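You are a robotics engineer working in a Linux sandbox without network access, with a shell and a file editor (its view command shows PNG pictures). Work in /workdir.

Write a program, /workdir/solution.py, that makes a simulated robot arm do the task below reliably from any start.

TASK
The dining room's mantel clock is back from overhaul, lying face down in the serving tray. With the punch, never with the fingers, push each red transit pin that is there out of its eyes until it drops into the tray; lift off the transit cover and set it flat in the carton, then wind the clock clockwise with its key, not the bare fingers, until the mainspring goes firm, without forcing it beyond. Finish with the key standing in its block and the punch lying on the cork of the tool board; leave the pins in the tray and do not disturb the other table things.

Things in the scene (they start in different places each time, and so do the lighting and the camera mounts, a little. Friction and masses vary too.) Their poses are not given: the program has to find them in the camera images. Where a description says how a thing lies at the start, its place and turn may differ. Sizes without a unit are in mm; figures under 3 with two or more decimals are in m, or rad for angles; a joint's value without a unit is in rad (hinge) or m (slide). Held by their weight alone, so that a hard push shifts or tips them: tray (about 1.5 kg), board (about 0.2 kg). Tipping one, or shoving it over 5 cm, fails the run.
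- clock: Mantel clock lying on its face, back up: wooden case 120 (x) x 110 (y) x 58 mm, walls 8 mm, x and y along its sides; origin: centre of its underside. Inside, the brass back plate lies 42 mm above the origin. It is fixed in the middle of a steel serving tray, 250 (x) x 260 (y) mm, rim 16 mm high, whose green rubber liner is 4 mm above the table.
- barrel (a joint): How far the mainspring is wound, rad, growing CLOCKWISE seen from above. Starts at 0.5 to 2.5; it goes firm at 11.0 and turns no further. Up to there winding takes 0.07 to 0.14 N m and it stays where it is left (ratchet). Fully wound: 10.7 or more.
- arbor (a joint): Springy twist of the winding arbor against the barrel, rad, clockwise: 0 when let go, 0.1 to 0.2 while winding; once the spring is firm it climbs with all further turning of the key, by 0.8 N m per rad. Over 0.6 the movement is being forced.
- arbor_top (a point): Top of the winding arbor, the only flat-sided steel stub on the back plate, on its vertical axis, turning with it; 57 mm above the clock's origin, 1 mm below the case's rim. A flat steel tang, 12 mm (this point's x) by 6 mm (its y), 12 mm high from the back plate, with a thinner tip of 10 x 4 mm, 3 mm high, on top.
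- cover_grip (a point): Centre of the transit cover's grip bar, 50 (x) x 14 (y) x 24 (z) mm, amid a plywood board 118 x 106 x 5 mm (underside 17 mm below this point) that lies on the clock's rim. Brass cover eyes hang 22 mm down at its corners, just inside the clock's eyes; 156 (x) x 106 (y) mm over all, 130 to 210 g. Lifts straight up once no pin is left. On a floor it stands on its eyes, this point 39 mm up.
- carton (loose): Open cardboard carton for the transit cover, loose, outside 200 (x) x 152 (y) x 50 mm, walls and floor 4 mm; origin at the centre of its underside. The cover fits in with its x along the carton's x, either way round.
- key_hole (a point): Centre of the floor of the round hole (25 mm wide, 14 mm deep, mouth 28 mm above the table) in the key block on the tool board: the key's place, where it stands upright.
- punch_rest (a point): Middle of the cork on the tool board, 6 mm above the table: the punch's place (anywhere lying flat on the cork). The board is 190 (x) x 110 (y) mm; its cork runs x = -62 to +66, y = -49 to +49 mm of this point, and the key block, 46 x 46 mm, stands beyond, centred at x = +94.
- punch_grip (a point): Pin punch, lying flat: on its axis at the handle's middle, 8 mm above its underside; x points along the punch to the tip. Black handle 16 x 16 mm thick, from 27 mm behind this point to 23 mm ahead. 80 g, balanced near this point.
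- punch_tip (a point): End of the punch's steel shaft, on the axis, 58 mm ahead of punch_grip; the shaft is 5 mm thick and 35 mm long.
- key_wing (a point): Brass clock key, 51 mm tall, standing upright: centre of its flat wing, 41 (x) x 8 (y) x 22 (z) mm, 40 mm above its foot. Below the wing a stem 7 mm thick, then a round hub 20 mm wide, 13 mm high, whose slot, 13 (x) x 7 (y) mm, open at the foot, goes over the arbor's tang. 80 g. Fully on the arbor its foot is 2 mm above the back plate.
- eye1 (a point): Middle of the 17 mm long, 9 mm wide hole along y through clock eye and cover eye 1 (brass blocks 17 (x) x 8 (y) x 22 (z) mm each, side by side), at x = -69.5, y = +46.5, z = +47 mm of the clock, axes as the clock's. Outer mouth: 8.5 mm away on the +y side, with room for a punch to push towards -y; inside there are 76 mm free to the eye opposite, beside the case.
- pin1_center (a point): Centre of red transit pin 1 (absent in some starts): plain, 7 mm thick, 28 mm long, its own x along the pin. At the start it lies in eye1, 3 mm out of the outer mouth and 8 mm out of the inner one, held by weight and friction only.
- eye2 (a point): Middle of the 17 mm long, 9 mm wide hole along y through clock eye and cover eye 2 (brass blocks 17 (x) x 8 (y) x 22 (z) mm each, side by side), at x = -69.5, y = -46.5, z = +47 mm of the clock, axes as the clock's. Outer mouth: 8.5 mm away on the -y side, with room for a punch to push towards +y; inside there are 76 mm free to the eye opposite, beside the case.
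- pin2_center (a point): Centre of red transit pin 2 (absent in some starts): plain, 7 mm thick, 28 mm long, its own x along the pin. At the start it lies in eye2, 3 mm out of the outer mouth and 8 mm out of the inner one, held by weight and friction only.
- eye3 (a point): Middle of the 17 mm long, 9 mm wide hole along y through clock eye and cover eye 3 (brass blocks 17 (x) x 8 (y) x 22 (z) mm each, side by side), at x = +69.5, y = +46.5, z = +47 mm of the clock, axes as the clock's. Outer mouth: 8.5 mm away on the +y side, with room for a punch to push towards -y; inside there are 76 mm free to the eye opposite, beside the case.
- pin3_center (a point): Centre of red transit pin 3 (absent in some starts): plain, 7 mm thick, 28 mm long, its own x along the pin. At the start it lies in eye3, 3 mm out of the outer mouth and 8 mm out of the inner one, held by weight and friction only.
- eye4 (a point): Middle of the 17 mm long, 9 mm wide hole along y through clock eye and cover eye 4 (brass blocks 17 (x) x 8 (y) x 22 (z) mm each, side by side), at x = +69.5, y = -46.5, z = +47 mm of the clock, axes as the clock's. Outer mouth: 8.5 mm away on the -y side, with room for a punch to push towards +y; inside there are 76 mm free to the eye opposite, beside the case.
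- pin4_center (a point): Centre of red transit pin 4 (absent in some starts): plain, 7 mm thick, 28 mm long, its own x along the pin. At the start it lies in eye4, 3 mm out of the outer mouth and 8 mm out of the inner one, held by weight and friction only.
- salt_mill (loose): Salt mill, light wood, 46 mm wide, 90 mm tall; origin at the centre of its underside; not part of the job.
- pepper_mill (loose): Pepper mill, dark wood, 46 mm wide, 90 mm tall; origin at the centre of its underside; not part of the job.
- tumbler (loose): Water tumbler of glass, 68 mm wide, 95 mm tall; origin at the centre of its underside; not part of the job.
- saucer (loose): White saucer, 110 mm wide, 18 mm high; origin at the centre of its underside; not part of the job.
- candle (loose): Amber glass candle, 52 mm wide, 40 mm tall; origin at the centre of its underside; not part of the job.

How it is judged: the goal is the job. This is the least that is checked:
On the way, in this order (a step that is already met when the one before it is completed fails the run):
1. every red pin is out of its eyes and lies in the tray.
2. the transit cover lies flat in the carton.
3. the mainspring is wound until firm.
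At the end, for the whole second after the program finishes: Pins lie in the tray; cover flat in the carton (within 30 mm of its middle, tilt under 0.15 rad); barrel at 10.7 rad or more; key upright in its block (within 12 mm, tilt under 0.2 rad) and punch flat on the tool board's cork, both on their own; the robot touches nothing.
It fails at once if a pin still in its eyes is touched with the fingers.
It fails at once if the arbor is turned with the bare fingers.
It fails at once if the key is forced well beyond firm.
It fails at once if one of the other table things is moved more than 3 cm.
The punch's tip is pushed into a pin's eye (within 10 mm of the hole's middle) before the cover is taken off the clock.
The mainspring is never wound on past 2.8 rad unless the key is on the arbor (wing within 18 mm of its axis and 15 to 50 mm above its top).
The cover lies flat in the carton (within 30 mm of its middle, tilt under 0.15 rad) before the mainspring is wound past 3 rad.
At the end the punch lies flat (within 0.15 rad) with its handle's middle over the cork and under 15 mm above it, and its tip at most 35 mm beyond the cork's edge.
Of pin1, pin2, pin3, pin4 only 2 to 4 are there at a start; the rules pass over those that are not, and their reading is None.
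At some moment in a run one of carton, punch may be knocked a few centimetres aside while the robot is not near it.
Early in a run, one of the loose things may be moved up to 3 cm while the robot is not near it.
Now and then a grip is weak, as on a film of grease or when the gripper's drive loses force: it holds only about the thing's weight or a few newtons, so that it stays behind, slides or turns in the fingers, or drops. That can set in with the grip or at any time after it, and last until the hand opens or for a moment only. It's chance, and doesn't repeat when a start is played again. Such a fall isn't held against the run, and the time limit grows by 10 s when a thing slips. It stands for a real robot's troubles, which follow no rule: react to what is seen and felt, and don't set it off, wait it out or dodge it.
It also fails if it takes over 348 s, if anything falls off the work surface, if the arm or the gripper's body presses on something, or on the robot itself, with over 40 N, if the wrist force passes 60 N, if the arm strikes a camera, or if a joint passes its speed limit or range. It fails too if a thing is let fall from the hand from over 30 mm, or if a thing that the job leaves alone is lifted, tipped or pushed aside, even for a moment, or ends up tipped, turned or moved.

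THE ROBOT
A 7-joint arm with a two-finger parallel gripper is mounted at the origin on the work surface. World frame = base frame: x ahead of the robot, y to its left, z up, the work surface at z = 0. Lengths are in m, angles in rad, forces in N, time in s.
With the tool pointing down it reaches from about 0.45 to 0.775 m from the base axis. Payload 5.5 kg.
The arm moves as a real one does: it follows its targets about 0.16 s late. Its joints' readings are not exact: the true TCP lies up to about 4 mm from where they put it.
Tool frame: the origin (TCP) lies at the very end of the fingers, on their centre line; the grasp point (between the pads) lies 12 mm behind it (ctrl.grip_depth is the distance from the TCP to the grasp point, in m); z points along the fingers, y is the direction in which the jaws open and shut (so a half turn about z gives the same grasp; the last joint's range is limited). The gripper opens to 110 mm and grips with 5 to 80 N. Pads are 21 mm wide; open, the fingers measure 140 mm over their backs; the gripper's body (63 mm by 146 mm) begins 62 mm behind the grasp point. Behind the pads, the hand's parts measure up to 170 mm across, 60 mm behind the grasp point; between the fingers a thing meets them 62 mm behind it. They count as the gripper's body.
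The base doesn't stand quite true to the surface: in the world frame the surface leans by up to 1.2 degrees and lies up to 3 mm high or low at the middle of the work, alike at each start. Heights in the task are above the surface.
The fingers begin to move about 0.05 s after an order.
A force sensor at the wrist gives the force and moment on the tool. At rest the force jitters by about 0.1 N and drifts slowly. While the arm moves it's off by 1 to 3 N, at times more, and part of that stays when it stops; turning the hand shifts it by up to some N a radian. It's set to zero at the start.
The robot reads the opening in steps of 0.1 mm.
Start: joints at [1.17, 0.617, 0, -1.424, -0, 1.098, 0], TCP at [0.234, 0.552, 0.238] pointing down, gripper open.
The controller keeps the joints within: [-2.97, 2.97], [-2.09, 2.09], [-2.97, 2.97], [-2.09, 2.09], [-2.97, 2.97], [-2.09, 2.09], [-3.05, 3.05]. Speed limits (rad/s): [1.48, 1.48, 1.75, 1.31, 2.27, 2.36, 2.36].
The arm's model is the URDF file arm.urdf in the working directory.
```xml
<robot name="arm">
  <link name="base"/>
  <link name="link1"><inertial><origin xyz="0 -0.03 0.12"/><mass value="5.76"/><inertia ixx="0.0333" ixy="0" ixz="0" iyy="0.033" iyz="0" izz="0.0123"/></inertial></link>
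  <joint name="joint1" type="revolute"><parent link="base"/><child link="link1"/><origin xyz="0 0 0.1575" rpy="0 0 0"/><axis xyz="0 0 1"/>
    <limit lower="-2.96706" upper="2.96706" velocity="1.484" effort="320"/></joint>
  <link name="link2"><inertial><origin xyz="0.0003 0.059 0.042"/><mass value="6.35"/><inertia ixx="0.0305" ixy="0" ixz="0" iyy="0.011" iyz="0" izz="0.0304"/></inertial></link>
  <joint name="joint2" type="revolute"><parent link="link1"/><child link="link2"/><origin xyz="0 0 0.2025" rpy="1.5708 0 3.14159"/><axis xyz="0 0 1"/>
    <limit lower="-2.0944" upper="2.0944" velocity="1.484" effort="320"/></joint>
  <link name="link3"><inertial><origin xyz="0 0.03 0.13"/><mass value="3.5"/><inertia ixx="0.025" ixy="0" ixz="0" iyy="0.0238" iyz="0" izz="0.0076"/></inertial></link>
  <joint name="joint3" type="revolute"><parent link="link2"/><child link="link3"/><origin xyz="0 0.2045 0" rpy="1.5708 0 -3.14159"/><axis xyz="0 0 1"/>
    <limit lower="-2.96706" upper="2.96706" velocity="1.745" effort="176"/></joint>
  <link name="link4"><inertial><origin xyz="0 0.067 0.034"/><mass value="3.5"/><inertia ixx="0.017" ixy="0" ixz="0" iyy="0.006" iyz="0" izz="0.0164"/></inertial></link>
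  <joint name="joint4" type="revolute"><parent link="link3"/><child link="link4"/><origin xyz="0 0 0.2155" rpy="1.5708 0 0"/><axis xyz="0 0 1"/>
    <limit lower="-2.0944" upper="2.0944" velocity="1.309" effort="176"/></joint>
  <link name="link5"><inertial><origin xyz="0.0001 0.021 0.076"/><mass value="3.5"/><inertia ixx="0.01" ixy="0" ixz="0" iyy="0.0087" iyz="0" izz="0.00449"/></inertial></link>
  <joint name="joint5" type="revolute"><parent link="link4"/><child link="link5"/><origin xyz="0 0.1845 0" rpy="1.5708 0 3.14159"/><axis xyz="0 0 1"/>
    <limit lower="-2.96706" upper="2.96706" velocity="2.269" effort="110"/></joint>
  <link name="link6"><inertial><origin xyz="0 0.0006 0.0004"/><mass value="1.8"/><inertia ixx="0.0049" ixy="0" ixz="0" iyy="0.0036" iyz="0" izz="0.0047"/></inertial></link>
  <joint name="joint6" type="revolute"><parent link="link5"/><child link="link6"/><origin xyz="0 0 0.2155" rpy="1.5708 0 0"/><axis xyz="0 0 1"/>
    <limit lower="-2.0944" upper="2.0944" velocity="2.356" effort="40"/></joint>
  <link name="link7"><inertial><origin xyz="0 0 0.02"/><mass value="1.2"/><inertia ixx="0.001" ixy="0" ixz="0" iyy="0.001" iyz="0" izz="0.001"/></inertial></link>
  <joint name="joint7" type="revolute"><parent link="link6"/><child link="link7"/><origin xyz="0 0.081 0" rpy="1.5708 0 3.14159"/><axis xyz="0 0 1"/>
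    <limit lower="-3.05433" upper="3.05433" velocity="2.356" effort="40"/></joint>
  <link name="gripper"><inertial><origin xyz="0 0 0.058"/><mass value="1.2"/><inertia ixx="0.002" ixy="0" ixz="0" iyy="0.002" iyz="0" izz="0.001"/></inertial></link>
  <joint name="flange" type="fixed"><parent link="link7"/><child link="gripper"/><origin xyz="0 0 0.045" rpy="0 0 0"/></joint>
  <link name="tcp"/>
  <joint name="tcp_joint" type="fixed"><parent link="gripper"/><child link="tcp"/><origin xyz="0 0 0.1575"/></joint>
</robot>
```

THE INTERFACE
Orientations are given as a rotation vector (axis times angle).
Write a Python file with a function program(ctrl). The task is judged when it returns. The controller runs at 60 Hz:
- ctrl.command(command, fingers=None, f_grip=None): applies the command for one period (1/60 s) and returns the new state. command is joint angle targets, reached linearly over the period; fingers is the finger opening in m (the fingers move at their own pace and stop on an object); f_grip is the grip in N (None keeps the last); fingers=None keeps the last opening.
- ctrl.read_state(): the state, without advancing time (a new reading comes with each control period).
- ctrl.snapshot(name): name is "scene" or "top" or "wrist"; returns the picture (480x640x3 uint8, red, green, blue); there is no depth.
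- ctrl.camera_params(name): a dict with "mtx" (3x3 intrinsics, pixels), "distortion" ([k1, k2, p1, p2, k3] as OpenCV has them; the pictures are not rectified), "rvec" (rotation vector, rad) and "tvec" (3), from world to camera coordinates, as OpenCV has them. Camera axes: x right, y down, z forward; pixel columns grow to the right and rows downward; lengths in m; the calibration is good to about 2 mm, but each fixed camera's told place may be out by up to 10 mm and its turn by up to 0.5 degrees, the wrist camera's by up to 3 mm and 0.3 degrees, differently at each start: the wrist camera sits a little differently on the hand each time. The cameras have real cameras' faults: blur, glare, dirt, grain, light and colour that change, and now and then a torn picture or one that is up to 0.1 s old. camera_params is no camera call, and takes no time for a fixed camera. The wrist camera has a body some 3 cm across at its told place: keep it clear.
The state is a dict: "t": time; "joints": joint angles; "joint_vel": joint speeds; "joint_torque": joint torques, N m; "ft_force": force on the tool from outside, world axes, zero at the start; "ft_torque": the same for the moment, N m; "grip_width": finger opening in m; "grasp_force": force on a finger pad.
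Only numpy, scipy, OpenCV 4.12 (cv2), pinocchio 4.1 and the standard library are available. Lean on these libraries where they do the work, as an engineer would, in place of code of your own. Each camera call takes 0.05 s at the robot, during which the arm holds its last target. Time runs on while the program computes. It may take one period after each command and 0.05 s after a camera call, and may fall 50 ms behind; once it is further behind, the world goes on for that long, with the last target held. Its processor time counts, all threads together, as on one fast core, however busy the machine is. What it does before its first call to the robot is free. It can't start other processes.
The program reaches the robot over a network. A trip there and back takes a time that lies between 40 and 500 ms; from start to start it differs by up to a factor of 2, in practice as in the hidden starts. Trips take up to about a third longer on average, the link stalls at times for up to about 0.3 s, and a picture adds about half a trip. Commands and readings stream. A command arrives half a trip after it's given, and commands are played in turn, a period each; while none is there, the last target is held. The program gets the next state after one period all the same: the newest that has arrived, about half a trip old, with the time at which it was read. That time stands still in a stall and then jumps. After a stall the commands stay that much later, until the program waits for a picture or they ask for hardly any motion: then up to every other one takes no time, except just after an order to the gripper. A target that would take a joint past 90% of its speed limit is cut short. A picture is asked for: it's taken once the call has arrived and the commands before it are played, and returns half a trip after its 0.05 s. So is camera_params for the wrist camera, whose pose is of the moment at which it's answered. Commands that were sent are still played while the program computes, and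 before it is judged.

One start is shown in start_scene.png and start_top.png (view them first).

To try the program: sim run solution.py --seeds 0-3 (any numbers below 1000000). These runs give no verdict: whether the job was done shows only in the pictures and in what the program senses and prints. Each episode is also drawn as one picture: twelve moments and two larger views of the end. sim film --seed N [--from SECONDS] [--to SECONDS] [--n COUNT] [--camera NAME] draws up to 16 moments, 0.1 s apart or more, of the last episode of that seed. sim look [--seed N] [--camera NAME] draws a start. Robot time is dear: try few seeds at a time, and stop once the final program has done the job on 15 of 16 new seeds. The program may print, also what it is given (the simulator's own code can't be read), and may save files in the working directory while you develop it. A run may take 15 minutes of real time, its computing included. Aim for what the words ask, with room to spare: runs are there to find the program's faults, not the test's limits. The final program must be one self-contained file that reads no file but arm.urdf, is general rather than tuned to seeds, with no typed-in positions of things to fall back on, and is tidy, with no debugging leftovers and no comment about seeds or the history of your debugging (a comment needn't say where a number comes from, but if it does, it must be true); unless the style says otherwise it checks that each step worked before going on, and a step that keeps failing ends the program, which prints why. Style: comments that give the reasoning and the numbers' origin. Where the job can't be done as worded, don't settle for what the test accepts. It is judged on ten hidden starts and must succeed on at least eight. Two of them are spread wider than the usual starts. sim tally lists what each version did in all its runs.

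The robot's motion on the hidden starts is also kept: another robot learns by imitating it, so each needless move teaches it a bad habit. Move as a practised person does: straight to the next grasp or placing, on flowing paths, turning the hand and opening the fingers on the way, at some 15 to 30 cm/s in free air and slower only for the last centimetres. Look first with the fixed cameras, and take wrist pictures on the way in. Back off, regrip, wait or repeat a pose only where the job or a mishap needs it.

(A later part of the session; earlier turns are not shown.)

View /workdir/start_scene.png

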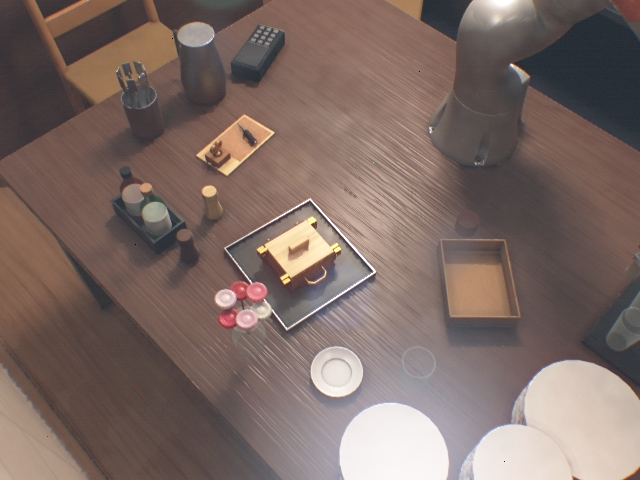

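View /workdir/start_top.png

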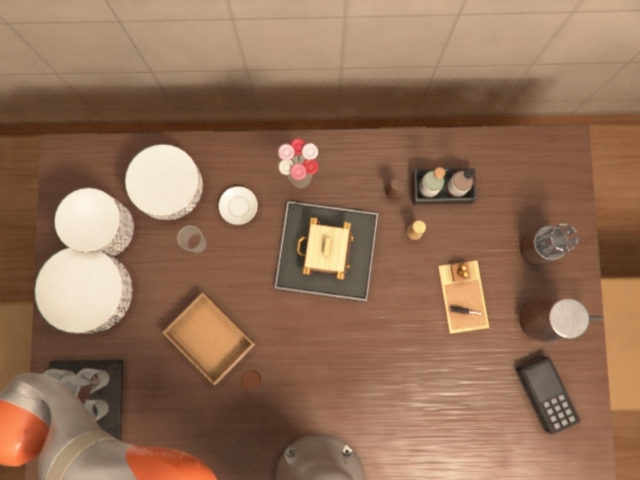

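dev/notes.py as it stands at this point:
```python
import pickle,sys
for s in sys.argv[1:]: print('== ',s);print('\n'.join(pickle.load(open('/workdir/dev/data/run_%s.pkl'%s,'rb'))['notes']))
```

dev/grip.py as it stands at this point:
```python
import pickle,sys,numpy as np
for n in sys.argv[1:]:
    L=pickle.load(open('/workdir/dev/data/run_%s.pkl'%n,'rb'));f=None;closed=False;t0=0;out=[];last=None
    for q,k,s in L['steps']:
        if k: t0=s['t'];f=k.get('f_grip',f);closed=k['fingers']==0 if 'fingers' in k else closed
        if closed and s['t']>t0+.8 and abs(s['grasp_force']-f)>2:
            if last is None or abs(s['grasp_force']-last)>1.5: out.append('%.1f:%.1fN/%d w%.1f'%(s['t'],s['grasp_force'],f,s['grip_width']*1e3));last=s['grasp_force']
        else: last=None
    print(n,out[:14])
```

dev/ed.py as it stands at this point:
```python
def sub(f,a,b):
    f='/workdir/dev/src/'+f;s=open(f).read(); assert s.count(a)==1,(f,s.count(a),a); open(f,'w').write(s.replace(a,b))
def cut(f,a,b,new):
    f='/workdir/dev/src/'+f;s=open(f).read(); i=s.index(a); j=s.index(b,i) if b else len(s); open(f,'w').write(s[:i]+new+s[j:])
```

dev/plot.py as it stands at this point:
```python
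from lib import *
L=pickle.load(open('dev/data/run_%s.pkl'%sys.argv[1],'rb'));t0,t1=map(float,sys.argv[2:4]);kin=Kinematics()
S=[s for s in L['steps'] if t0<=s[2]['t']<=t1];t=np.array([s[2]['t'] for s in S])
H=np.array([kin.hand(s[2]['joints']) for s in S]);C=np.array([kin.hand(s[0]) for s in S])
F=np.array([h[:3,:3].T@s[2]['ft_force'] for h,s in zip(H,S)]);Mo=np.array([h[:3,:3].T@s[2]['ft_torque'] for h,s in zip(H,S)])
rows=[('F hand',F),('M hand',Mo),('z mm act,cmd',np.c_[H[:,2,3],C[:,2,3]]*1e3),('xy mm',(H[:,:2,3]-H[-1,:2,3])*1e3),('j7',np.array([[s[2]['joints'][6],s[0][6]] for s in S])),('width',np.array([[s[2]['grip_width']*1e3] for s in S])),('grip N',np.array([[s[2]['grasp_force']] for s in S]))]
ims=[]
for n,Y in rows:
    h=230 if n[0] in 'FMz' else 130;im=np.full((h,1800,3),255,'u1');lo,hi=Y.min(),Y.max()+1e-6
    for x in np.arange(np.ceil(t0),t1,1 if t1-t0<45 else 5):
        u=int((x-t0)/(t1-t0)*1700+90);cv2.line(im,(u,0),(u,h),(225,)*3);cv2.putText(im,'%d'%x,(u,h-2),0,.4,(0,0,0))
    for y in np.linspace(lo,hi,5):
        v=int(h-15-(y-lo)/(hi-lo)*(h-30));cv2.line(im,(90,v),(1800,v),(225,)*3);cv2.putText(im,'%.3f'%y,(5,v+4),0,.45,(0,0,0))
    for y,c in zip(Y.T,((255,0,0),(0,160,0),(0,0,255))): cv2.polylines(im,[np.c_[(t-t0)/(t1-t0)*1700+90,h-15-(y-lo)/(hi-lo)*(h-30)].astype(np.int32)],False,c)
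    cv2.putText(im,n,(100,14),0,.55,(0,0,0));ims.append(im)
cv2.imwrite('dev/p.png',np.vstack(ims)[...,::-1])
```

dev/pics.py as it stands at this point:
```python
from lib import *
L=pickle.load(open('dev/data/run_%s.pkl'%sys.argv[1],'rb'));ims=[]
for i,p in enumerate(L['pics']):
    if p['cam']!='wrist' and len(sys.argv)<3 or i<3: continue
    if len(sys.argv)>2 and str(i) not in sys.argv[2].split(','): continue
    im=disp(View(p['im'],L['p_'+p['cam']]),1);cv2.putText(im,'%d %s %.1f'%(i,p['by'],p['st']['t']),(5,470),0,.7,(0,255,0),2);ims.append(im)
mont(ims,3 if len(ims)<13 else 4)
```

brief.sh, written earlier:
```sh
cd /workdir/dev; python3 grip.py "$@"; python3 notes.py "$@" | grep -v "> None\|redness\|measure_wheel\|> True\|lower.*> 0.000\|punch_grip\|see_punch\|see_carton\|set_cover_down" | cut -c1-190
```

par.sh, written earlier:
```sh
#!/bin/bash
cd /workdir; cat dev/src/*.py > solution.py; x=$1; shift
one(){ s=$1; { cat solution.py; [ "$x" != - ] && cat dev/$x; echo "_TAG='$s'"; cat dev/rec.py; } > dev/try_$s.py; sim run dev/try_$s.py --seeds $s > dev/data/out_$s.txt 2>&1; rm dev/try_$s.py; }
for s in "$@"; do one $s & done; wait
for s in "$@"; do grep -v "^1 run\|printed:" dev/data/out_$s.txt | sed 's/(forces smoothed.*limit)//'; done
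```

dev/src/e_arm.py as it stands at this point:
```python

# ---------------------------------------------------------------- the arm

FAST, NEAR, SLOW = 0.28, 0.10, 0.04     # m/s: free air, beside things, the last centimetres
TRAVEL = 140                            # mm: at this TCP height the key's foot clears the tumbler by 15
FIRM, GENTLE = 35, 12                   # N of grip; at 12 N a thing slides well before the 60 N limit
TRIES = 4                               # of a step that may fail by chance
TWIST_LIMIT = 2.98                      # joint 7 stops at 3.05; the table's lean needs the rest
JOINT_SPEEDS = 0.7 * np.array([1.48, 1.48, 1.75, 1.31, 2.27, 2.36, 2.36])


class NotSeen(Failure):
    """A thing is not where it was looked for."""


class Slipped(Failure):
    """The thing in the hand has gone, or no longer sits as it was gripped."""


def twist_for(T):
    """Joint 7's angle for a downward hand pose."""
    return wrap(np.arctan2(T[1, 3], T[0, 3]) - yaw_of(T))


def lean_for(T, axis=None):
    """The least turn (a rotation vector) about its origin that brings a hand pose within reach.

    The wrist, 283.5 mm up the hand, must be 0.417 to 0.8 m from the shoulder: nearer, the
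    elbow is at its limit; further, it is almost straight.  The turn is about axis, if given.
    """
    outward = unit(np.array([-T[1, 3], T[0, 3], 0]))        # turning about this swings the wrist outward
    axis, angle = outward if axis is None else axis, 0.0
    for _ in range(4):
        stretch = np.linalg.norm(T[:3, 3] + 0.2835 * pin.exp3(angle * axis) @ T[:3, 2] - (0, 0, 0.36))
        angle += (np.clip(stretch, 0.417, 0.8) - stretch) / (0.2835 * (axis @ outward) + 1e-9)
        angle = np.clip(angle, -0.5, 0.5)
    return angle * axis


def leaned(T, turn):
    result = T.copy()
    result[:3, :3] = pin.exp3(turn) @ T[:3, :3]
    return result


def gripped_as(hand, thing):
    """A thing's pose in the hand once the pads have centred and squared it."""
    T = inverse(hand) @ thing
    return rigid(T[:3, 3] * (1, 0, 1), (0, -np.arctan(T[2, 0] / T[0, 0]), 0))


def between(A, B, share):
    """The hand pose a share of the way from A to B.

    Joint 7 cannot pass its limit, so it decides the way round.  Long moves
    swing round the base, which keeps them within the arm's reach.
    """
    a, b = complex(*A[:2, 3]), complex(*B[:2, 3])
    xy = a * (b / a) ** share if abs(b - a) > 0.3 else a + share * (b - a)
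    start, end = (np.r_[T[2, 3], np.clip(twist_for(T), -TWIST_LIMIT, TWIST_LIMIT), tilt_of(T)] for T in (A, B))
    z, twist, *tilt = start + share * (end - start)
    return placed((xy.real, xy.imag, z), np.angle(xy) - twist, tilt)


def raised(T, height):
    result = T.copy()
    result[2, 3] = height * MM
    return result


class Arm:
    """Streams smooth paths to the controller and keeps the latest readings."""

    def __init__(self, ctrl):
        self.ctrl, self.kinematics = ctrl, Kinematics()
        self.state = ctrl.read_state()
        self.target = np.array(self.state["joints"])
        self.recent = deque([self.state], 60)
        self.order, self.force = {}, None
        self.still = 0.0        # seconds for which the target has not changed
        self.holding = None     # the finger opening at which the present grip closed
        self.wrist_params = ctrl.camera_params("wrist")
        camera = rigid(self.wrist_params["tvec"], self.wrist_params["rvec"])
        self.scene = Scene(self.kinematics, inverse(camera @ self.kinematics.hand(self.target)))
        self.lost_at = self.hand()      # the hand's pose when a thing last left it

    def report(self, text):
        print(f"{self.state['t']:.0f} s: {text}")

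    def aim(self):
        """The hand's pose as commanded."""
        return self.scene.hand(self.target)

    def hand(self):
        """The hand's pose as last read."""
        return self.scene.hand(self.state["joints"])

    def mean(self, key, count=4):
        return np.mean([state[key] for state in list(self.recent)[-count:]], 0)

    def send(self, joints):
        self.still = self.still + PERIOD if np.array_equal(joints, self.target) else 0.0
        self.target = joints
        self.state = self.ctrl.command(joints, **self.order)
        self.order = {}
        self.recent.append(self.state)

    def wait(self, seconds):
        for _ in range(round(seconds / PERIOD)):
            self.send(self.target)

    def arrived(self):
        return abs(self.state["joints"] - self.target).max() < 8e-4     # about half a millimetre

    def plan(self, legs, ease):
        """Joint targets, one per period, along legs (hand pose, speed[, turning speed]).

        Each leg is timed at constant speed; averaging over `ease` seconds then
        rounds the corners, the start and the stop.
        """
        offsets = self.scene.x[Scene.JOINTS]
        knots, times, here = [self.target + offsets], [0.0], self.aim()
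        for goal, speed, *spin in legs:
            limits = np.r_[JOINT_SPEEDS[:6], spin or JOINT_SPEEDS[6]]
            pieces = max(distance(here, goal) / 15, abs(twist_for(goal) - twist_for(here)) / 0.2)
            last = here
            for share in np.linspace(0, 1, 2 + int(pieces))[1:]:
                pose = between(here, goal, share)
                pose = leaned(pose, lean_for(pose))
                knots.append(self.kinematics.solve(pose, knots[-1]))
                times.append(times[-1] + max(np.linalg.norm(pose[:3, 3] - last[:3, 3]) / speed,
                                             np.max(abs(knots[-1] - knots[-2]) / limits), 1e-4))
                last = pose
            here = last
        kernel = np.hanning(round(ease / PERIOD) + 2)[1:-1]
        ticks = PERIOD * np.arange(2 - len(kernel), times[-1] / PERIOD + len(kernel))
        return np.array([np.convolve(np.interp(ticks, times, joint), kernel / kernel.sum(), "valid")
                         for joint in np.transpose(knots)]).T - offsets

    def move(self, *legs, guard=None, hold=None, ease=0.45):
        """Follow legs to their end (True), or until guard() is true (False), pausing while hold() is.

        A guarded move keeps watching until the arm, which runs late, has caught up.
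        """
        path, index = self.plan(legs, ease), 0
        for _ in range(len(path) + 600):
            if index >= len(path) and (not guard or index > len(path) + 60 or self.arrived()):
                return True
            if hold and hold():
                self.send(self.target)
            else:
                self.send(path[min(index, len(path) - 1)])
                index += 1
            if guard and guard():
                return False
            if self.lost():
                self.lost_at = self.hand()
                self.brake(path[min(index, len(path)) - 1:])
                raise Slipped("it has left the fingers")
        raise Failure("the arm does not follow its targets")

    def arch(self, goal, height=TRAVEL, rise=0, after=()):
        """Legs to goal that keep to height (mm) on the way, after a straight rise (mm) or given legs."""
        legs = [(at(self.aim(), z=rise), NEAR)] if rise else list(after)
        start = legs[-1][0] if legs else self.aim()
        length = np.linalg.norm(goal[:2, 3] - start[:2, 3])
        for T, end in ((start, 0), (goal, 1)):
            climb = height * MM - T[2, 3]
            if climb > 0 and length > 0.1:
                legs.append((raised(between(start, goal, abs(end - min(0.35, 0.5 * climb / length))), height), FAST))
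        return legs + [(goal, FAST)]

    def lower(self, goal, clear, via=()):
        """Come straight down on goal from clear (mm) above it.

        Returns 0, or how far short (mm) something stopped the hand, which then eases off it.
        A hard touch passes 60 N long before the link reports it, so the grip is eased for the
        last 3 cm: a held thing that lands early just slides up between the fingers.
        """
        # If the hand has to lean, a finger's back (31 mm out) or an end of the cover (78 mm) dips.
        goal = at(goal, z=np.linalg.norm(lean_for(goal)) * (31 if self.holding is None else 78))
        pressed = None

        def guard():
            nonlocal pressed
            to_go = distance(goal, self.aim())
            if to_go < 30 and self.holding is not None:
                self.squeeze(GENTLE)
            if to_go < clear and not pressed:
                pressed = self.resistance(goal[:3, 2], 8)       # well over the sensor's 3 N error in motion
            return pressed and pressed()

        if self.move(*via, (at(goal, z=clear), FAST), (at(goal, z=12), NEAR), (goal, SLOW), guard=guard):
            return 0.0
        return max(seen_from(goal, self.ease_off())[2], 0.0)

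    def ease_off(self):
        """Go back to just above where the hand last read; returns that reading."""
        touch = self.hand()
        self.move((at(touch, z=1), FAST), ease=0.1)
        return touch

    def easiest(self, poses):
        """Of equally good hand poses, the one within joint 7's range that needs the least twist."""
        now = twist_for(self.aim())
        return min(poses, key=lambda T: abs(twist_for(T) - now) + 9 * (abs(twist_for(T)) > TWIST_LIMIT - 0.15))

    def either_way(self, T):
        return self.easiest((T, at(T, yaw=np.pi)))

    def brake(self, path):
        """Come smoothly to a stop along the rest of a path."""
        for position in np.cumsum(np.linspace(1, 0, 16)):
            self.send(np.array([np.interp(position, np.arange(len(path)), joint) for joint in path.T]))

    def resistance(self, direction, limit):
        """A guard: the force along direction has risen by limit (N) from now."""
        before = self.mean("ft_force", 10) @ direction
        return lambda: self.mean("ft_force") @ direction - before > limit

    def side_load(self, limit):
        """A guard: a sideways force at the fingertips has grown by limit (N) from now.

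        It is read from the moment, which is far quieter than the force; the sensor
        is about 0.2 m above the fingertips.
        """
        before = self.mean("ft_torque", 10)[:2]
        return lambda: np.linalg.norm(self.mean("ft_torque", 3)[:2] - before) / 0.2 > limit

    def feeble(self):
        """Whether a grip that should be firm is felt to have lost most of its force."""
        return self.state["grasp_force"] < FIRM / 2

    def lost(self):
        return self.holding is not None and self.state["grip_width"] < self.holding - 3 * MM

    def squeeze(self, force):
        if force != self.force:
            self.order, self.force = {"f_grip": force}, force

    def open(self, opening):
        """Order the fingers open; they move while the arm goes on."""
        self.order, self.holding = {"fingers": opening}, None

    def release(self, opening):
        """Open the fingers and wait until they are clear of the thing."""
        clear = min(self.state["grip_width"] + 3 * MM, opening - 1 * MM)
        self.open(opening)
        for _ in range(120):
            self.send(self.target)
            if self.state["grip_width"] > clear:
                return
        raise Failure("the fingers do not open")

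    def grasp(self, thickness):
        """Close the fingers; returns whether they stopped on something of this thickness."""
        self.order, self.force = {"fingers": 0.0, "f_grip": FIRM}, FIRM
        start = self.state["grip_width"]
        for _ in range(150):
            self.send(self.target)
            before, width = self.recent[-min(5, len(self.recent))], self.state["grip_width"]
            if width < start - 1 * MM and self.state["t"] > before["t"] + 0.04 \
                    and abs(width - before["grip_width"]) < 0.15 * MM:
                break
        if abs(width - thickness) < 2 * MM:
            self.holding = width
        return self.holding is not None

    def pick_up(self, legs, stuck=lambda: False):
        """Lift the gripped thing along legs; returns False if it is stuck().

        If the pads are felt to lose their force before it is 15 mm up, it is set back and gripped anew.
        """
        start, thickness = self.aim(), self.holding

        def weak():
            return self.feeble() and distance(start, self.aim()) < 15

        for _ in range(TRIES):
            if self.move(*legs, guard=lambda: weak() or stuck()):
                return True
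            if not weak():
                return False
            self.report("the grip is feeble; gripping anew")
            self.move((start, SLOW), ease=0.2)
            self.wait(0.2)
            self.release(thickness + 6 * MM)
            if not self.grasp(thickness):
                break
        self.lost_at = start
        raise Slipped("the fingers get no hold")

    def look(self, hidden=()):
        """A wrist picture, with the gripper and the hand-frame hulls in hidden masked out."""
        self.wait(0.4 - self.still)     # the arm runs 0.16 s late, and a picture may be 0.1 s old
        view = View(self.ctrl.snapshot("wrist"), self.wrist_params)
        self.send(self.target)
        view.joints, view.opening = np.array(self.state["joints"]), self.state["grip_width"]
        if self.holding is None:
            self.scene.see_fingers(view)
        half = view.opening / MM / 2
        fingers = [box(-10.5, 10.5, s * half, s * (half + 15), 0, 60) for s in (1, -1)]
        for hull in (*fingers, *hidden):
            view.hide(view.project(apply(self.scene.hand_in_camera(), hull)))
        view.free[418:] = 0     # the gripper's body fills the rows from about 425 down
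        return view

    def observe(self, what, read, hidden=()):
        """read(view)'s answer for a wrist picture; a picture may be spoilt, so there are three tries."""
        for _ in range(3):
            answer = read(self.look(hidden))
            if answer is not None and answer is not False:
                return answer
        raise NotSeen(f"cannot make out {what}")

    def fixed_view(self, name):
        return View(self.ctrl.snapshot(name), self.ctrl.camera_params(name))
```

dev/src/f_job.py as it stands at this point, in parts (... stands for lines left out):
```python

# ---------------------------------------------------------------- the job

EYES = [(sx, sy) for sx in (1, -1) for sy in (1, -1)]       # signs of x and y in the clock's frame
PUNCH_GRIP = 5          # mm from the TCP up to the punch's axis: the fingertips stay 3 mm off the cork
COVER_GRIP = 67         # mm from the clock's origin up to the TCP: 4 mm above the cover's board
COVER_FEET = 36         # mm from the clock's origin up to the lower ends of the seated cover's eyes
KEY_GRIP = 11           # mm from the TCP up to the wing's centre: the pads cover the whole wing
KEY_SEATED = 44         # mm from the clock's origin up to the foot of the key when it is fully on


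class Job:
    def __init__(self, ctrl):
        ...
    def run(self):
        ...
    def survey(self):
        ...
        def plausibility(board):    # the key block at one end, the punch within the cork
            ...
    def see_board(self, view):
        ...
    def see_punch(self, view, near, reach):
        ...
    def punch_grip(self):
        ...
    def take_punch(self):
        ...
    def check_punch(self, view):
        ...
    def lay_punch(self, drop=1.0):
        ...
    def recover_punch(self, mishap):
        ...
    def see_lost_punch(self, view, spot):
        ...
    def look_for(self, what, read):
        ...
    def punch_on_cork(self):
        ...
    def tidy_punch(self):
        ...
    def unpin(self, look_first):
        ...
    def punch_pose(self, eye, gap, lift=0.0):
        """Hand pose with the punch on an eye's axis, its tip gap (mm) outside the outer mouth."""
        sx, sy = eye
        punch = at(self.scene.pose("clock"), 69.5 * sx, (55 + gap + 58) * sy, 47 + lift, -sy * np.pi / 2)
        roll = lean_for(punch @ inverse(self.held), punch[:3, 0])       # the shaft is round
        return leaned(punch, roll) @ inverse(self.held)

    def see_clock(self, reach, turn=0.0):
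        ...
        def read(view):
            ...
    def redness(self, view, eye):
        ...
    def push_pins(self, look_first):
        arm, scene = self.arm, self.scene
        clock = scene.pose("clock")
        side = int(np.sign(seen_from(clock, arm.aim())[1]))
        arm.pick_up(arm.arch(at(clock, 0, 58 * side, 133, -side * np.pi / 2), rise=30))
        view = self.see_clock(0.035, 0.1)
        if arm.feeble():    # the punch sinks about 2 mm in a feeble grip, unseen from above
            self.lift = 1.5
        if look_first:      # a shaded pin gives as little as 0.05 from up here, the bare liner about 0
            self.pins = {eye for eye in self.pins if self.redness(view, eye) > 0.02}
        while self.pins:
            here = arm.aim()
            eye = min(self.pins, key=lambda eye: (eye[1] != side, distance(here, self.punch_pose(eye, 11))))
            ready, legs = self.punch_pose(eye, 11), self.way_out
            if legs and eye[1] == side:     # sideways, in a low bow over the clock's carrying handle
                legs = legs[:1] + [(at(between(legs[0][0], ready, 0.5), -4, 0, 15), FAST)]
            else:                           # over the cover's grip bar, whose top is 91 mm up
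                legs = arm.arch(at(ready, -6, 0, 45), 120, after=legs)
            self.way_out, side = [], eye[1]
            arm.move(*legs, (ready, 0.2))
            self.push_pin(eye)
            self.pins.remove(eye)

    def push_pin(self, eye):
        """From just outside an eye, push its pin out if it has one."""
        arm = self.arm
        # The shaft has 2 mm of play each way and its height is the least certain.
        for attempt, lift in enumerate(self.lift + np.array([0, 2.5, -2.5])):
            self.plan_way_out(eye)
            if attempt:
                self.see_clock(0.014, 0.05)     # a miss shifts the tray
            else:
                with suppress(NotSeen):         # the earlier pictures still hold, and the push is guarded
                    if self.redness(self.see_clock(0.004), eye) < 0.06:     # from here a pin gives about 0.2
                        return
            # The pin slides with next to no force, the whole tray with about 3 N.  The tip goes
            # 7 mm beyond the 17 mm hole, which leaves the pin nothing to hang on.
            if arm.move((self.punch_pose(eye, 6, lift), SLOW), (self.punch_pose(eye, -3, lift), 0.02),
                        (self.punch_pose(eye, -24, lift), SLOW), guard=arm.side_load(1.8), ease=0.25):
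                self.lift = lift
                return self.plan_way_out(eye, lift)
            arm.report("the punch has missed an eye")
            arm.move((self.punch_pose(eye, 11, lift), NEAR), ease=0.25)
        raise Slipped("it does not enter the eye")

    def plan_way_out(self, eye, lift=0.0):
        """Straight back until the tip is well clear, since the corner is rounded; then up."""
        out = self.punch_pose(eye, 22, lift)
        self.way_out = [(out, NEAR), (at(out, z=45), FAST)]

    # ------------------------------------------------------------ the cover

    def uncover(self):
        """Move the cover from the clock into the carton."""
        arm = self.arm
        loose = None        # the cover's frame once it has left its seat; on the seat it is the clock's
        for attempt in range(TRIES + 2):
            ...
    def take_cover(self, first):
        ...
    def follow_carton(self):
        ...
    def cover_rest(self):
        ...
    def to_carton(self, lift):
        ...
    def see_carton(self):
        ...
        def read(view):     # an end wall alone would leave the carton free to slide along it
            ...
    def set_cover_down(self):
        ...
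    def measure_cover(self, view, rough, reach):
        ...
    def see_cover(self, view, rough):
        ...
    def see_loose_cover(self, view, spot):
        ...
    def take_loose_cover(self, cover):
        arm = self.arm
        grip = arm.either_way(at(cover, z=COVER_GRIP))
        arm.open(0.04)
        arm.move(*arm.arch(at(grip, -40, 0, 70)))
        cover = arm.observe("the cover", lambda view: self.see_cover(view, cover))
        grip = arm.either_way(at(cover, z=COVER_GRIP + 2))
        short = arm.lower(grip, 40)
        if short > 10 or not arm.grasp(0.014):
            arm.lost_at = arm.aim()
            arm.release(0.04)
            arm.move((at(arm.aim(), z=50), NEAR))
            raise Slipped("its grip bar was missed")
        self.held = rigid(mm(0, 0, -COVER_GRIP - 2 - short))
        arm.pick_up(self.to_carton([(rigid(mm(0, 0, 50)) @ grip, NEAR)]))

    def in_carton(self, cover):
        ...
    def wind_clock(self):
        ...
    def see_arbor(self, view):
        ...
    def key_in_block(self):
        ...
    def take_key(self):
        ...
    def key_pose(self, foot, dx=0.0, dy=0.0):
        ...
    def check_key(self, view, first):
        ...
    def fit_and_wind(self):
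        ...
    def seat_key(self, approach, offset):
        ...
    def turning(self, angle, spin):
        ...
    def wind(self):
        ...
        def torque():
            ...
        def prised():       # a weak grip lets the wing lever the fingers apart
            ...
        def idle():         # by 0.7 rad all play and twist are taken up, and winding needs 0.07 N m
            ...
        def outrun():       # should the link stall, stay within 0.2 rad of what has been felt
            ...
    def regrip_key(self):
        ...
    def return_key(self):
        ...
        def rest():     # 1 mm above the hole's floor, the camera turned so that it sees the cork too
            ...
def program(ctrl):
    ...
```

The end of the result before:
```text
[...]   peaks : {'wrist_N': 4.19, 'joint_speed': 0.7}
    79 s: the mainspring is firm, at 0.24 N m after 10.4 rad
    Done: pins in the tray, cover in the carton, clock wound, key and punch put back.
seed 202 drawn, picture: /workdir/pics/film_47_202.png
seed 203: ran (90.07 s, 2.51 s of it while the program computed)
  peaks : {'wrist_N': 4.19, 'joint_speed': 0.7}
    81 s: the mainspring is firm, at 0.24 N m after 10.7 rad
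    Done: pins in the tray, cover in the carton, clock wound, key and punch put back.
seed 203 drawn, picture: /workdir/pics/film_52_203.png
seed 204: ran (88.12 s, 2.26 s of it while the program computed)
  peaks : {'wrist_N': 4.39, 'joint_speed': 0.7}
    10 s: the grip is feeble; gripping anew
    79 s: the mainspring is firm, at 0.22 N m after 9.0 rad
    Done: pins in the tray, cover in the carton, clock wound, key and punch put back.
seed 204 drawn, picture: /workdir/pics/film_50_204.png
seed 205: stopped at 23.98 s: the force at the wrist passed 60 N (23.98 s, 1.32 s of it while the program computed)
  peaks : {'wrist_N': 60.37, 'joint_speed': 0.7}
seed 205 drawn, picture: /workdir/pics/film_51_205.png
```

```bash
cd /workdir; sim film --seed 205 --from 20 --to 24 --n 12 --camera wrist; cd dev; ./par.sh - 205; python3 notes.py 205 | head -40; python3 grip.py 205
```

View /workdir/pics/film_51_205.png

```text
picture: /workdir/pics/part_5_205.png
seed 205: stopped at 25.66 s: the force at the wrist passed 60 N (25.66 s, 1.69 s of it while the program computed)
  peaks : {'wrist_N': 64.33, 'joint_speed': 0.7}
    10 s: the grip is feeble; gripping anew
seed 205 drawn, picture: /workdir/pics/film_53_205.png
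==  205
   1.5 survey  -> None
   7.3 see board 0.035 0.100 -> True
   7.3 find_wing  -> (0.367, 0.654)
   7.3 find_punch 0.080 -> (T[ 2.  -4.9  8. ] yaw -0.031, 0.645)
   7.3 see_punch 0.080 -> T[ 348.7 -274.4   14.4] yaw 0.022
   7.3 punch_grip  -> T[ 348.7 -274.3    9.4] yaw 0.022
   9.4 lower 65 -> 0.000
   9.8 grasp 0.016 -> True
   9.8 take_punch  -> None
  11.1 grasp 0.016 -> True
  14.1 measure_slide 0 -> (-0.500, 0.601)
  14.1 see clock 0.035 0.100 -> True
  14.1 pin_redness (-1, 1) -> 0.288
  14.1 pin_redness (1, 1) -> 0.177
  14.1 pin_redness (-1, -1) -> 0.133
  14.1 pin_redness (1, -1) -> 0.121
  15.9 measure_slide -0.500 -> (-0.400, 0.726)
  15.9 see clock 0.004 0.000 -> True
  15.9 pin_redness (-1, 1) -> 0.360
  17.7 push_pin (-1, 1) -> None
  19.9 measure_slide -0.500 -> (-0.400, 0.677)
  19.9 see clock 0.004 0.000 -> True
  19.9 pin_redness (1, 1) -> 0.224
  21.8 push_pin (1, 1) -> None
205 ['10.3:12.6N/35 w15.9']
```

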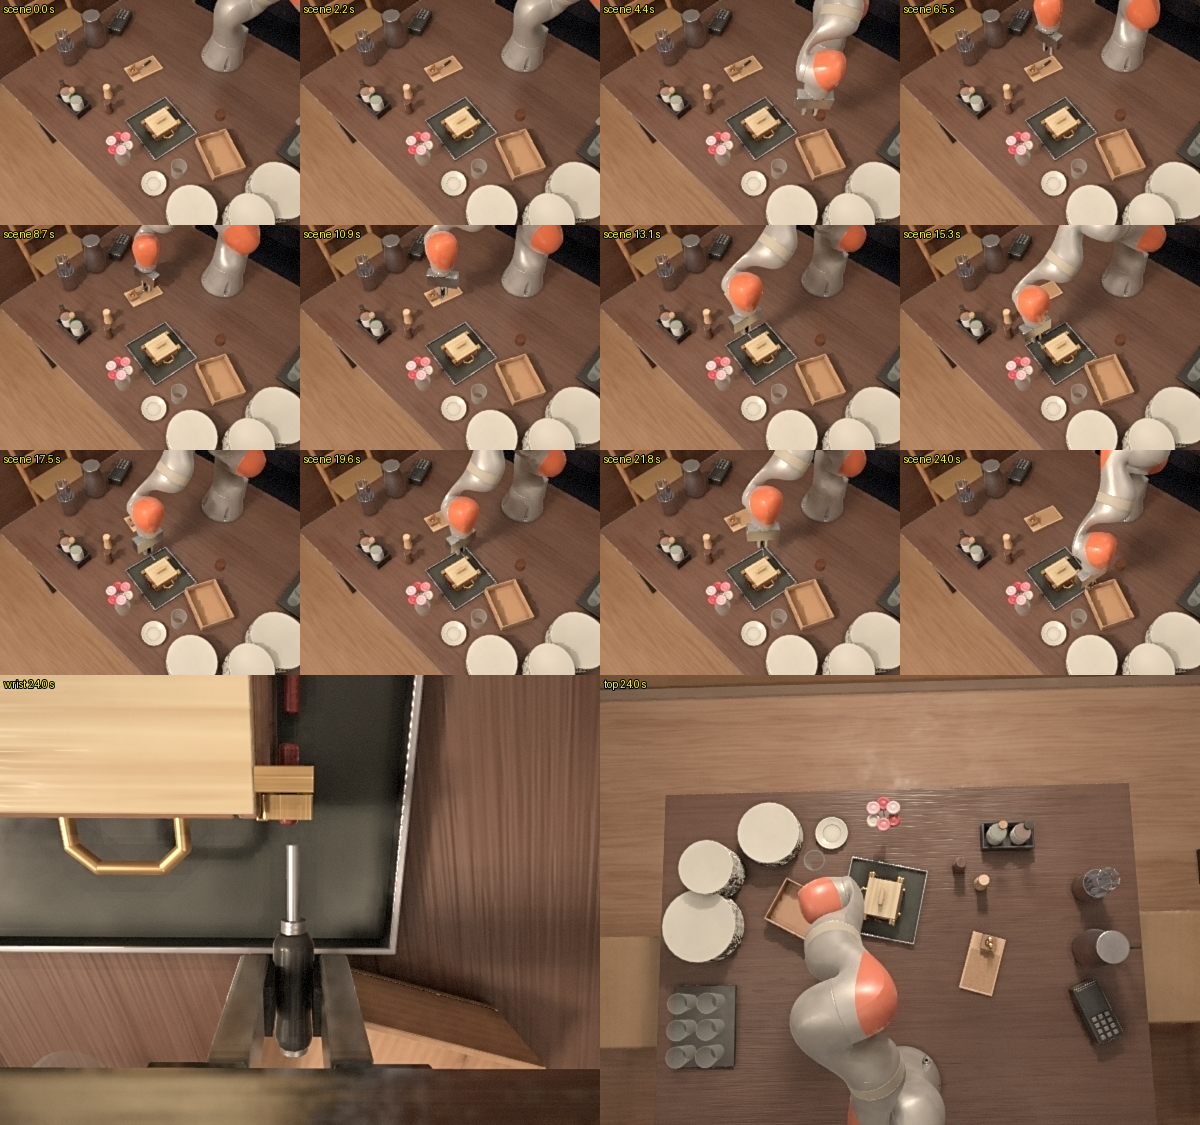

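```bash
cd /workdir/dev; cat > e.py <<'E'
from ed import *
sub('e_arm.py','''class Arm:''','''def above(T, height):
    return rigid(mm(0, 0, height)) @ T


class Arm:''')
sub('f_job.py','(rigid(mm(0, 0, 50)) @ grip, NEAR)','(above(grip, 50), NEAR)')
cut('f_job.py','''        """Hand pose with the punch on an eye's axis''','''        roll = lean_for''','''        """Hand pose with the punch's tip on an eye's axis, gap (mm) outside the outer mouth.

        Outside, the handle overhangs the tray, where the carton may stand.  A slant of 0.15 rad
        keeps it and the fingers above the carton's 50 mm rim; the slant goes as the shaft enters.
        """
        sx, sy = eye
        slant, half_in = 0.15 * np.clip(1 + gap / 24, 0, 1), max(0, -gap / 2)
        pivot = at(self.scene.pose("clock"), 69.5 * sx, (55 + gap + half_in) * sy, 47 + lift, -sy * np.pi / 2)
        punch = at(pivot @ rigid(rotvec=(0, slant, 0)), half_in - 58)
''')
cut('f_job.py','''            eye = min(self.pins''','''            self.push_pin(eye)''','''            eye = min(self.pins, key=lambda eye: (eye[1] != side, distance(here, self.punch_pose(eye, STAND_OFF))))
            ready, legs = self.punch_pose(eye, STAND_OFF), self.way_out
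            if legs and eye[1] == side:     # sideways, just over the clock's plinth or carrying handle
                legs = legs[:2] + [(above(legs[0][0], 24), NEAR), (above(ready, 24), FAST), (ready, NEAR)]
            else:                           # over the cover's grip bar, whose top is 91 mm up
                legs = arm.arch(above(ready, 55), 125, after=legs) + [(ready, 0.2)]
            self.way_out, side = [], eye[1]
            arm.move(*legs)
''')
cut('f_job.py','''            if arm.move((self.punch_pose(eye, 6, lift)''','''                self.lift = lift''','''            legs = [(self.punch_pose(eye, gap, lift), speed)
                    for gap, speed in ((5, SLOW), (0, 0.02), (-3, 0.02), (-12, SLOW), (-24, SLOW))]
            if arm.move(*legs, guard=arm.side_load(1.8), ease=0.25):
''')
sub('f_job.py','(self.punch_pose(eye, 11, lift), NEAR)','(self.punch_pose(eye, STAND_OFF, lift), NEAR)')
cut('f_job.py','''        """Straight back until the tip''','''    # ------------------------------------------------------------ the cover''','''        """Back out, then up; slowly at first, since the corner is rounded."""
        out = self.punch_pose(eye, STAND_OFF, lift)
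        self.way_out = [(out, NEAR), (above(out, 6), SLOW), (above(out, 50), FAST)]

''')
sub('f_job.py','COVER_GRIP = 67','STAND_OFF = 9           # mm from an eye to the waiting punch: clear of the pin (3), yet short of the mills\nCOVER_GRIP = 67')
E
python3 e.py; ./par.sh - 205 45 28; bash brief.sh 205 45 28 | grep -v "find_\|see_cover"; python3 plot.py 205 11 32;  python3 pics.py 205 4,5,6,7,8
```

View /workdir/dev/m.png

View /workdir/dev/p.png

```text
seed 205: ran (88.03 s, 2.32 s of it while the program computed)
  peaks : {'wrist_N': 4.2, 'joint_speed': 0.7}
    79 s: the mainspring is firm, at 0.24 N m after 9.2 rad
    Done: pins in the tray, cover in the carton, clock wound, key and punch put back.
seed 205 drawn, picture: /workdir/pics/film_56_205.png
seed 45: ran (91.25 s, 2.45 s of it while the program computed)
  peaks : {'wrist_N': 28.62, 'joint_speed': 0.7}
    16 s: the punch has missed an eye
    83 s: the mainspring is firm, at 0.24 N m after 9.2 rad
    Done: pins in the tray, cover in the carton, clock wound, key and punch put back.
seed 45 drawn, picture: /workdir/pics/film_55_45.png
seed 28: ran (96.64 s, 4.12 s of it while the program computed)
  peaks : {'wrist_N': 5.69, 'joint_speed': 0.7}
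    77 s: the mainspring is firm, at 0.22 N m after 9.5 rad
    85 s: the punch is off the cork; putting it back
    Done: pins in the tray, cover in the carton, clock wound, key and punch put back.
seed 28 drawn, picture: /workdir/pics/film_54_28.png
205 ['55.2:21.5N/35 w8.0']
45 ['11.8:11.5N/35 w15.9', '11.8:8.5N/35 w15.9', '11.9:6.8N/35 w15.9', '57.8:18.3N/35 w8.0', '78.2:27.4N/35 w8.0']
28 []
==  205
  12.4 measure_slide 0 -> (-0.400, 0.639)
  14.3 measure_slide -0.400 -> (-0.400, 0.670)
  18.9 measure_slide -0.400 -> (-0.400, 0.715)
  24.7 measure_slide -0.400 -> (-0.400, 0.712)
  29.2 measure_slide -0.400 -> (-0.400, 0.719)
         low share 0.69 of 70
         low share 0.69 of 244
  57.8 measure_slide 0 -> (0.200, 0.659)
==  45
  12.7 measure_slide 0 -> (2.000, 0.579)
  14.6 measure_slide 2.000 -> (1.800, 0.430)
  17.1 measure_slide 2.000 -> (1.700, 0.530)
  21.5 measure_slide 2.000 -> (1.600, 0.444)
  27.4 measure_slide 2.000 -> (1.600, 0.403)
  31.7 measure_slide 2.000 -> (1.600, 0.407)
  37.7 lower 60 -> 0.616
         low share 0.31 of 70
         low share 0.61 of 170
  61.3 measure_slide 0 -> (0.700, 0.548)
==  28
  12.4 measure_slide 0 -> (-0.700, 0.486)
  14.2 measure_slide -0.700 -> (-1.200, 0.689)
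  18.4 measure_slide -0.700 -> (-1.400, 0.639)
  24.0 measure_slide -0.700 -> (-1.100, 0.648)
  28.3 measure_slide -0.700 -> (-1.100, 0.631)
         low share 0.14 of 70
         low share 0.59 of 203
  55.4 measure_slide 0 -> (0.000, 0.465)
  84.7 punch_on_cork  -> False
         low share 0.62 of 236
         low share 0.64 of 236
```

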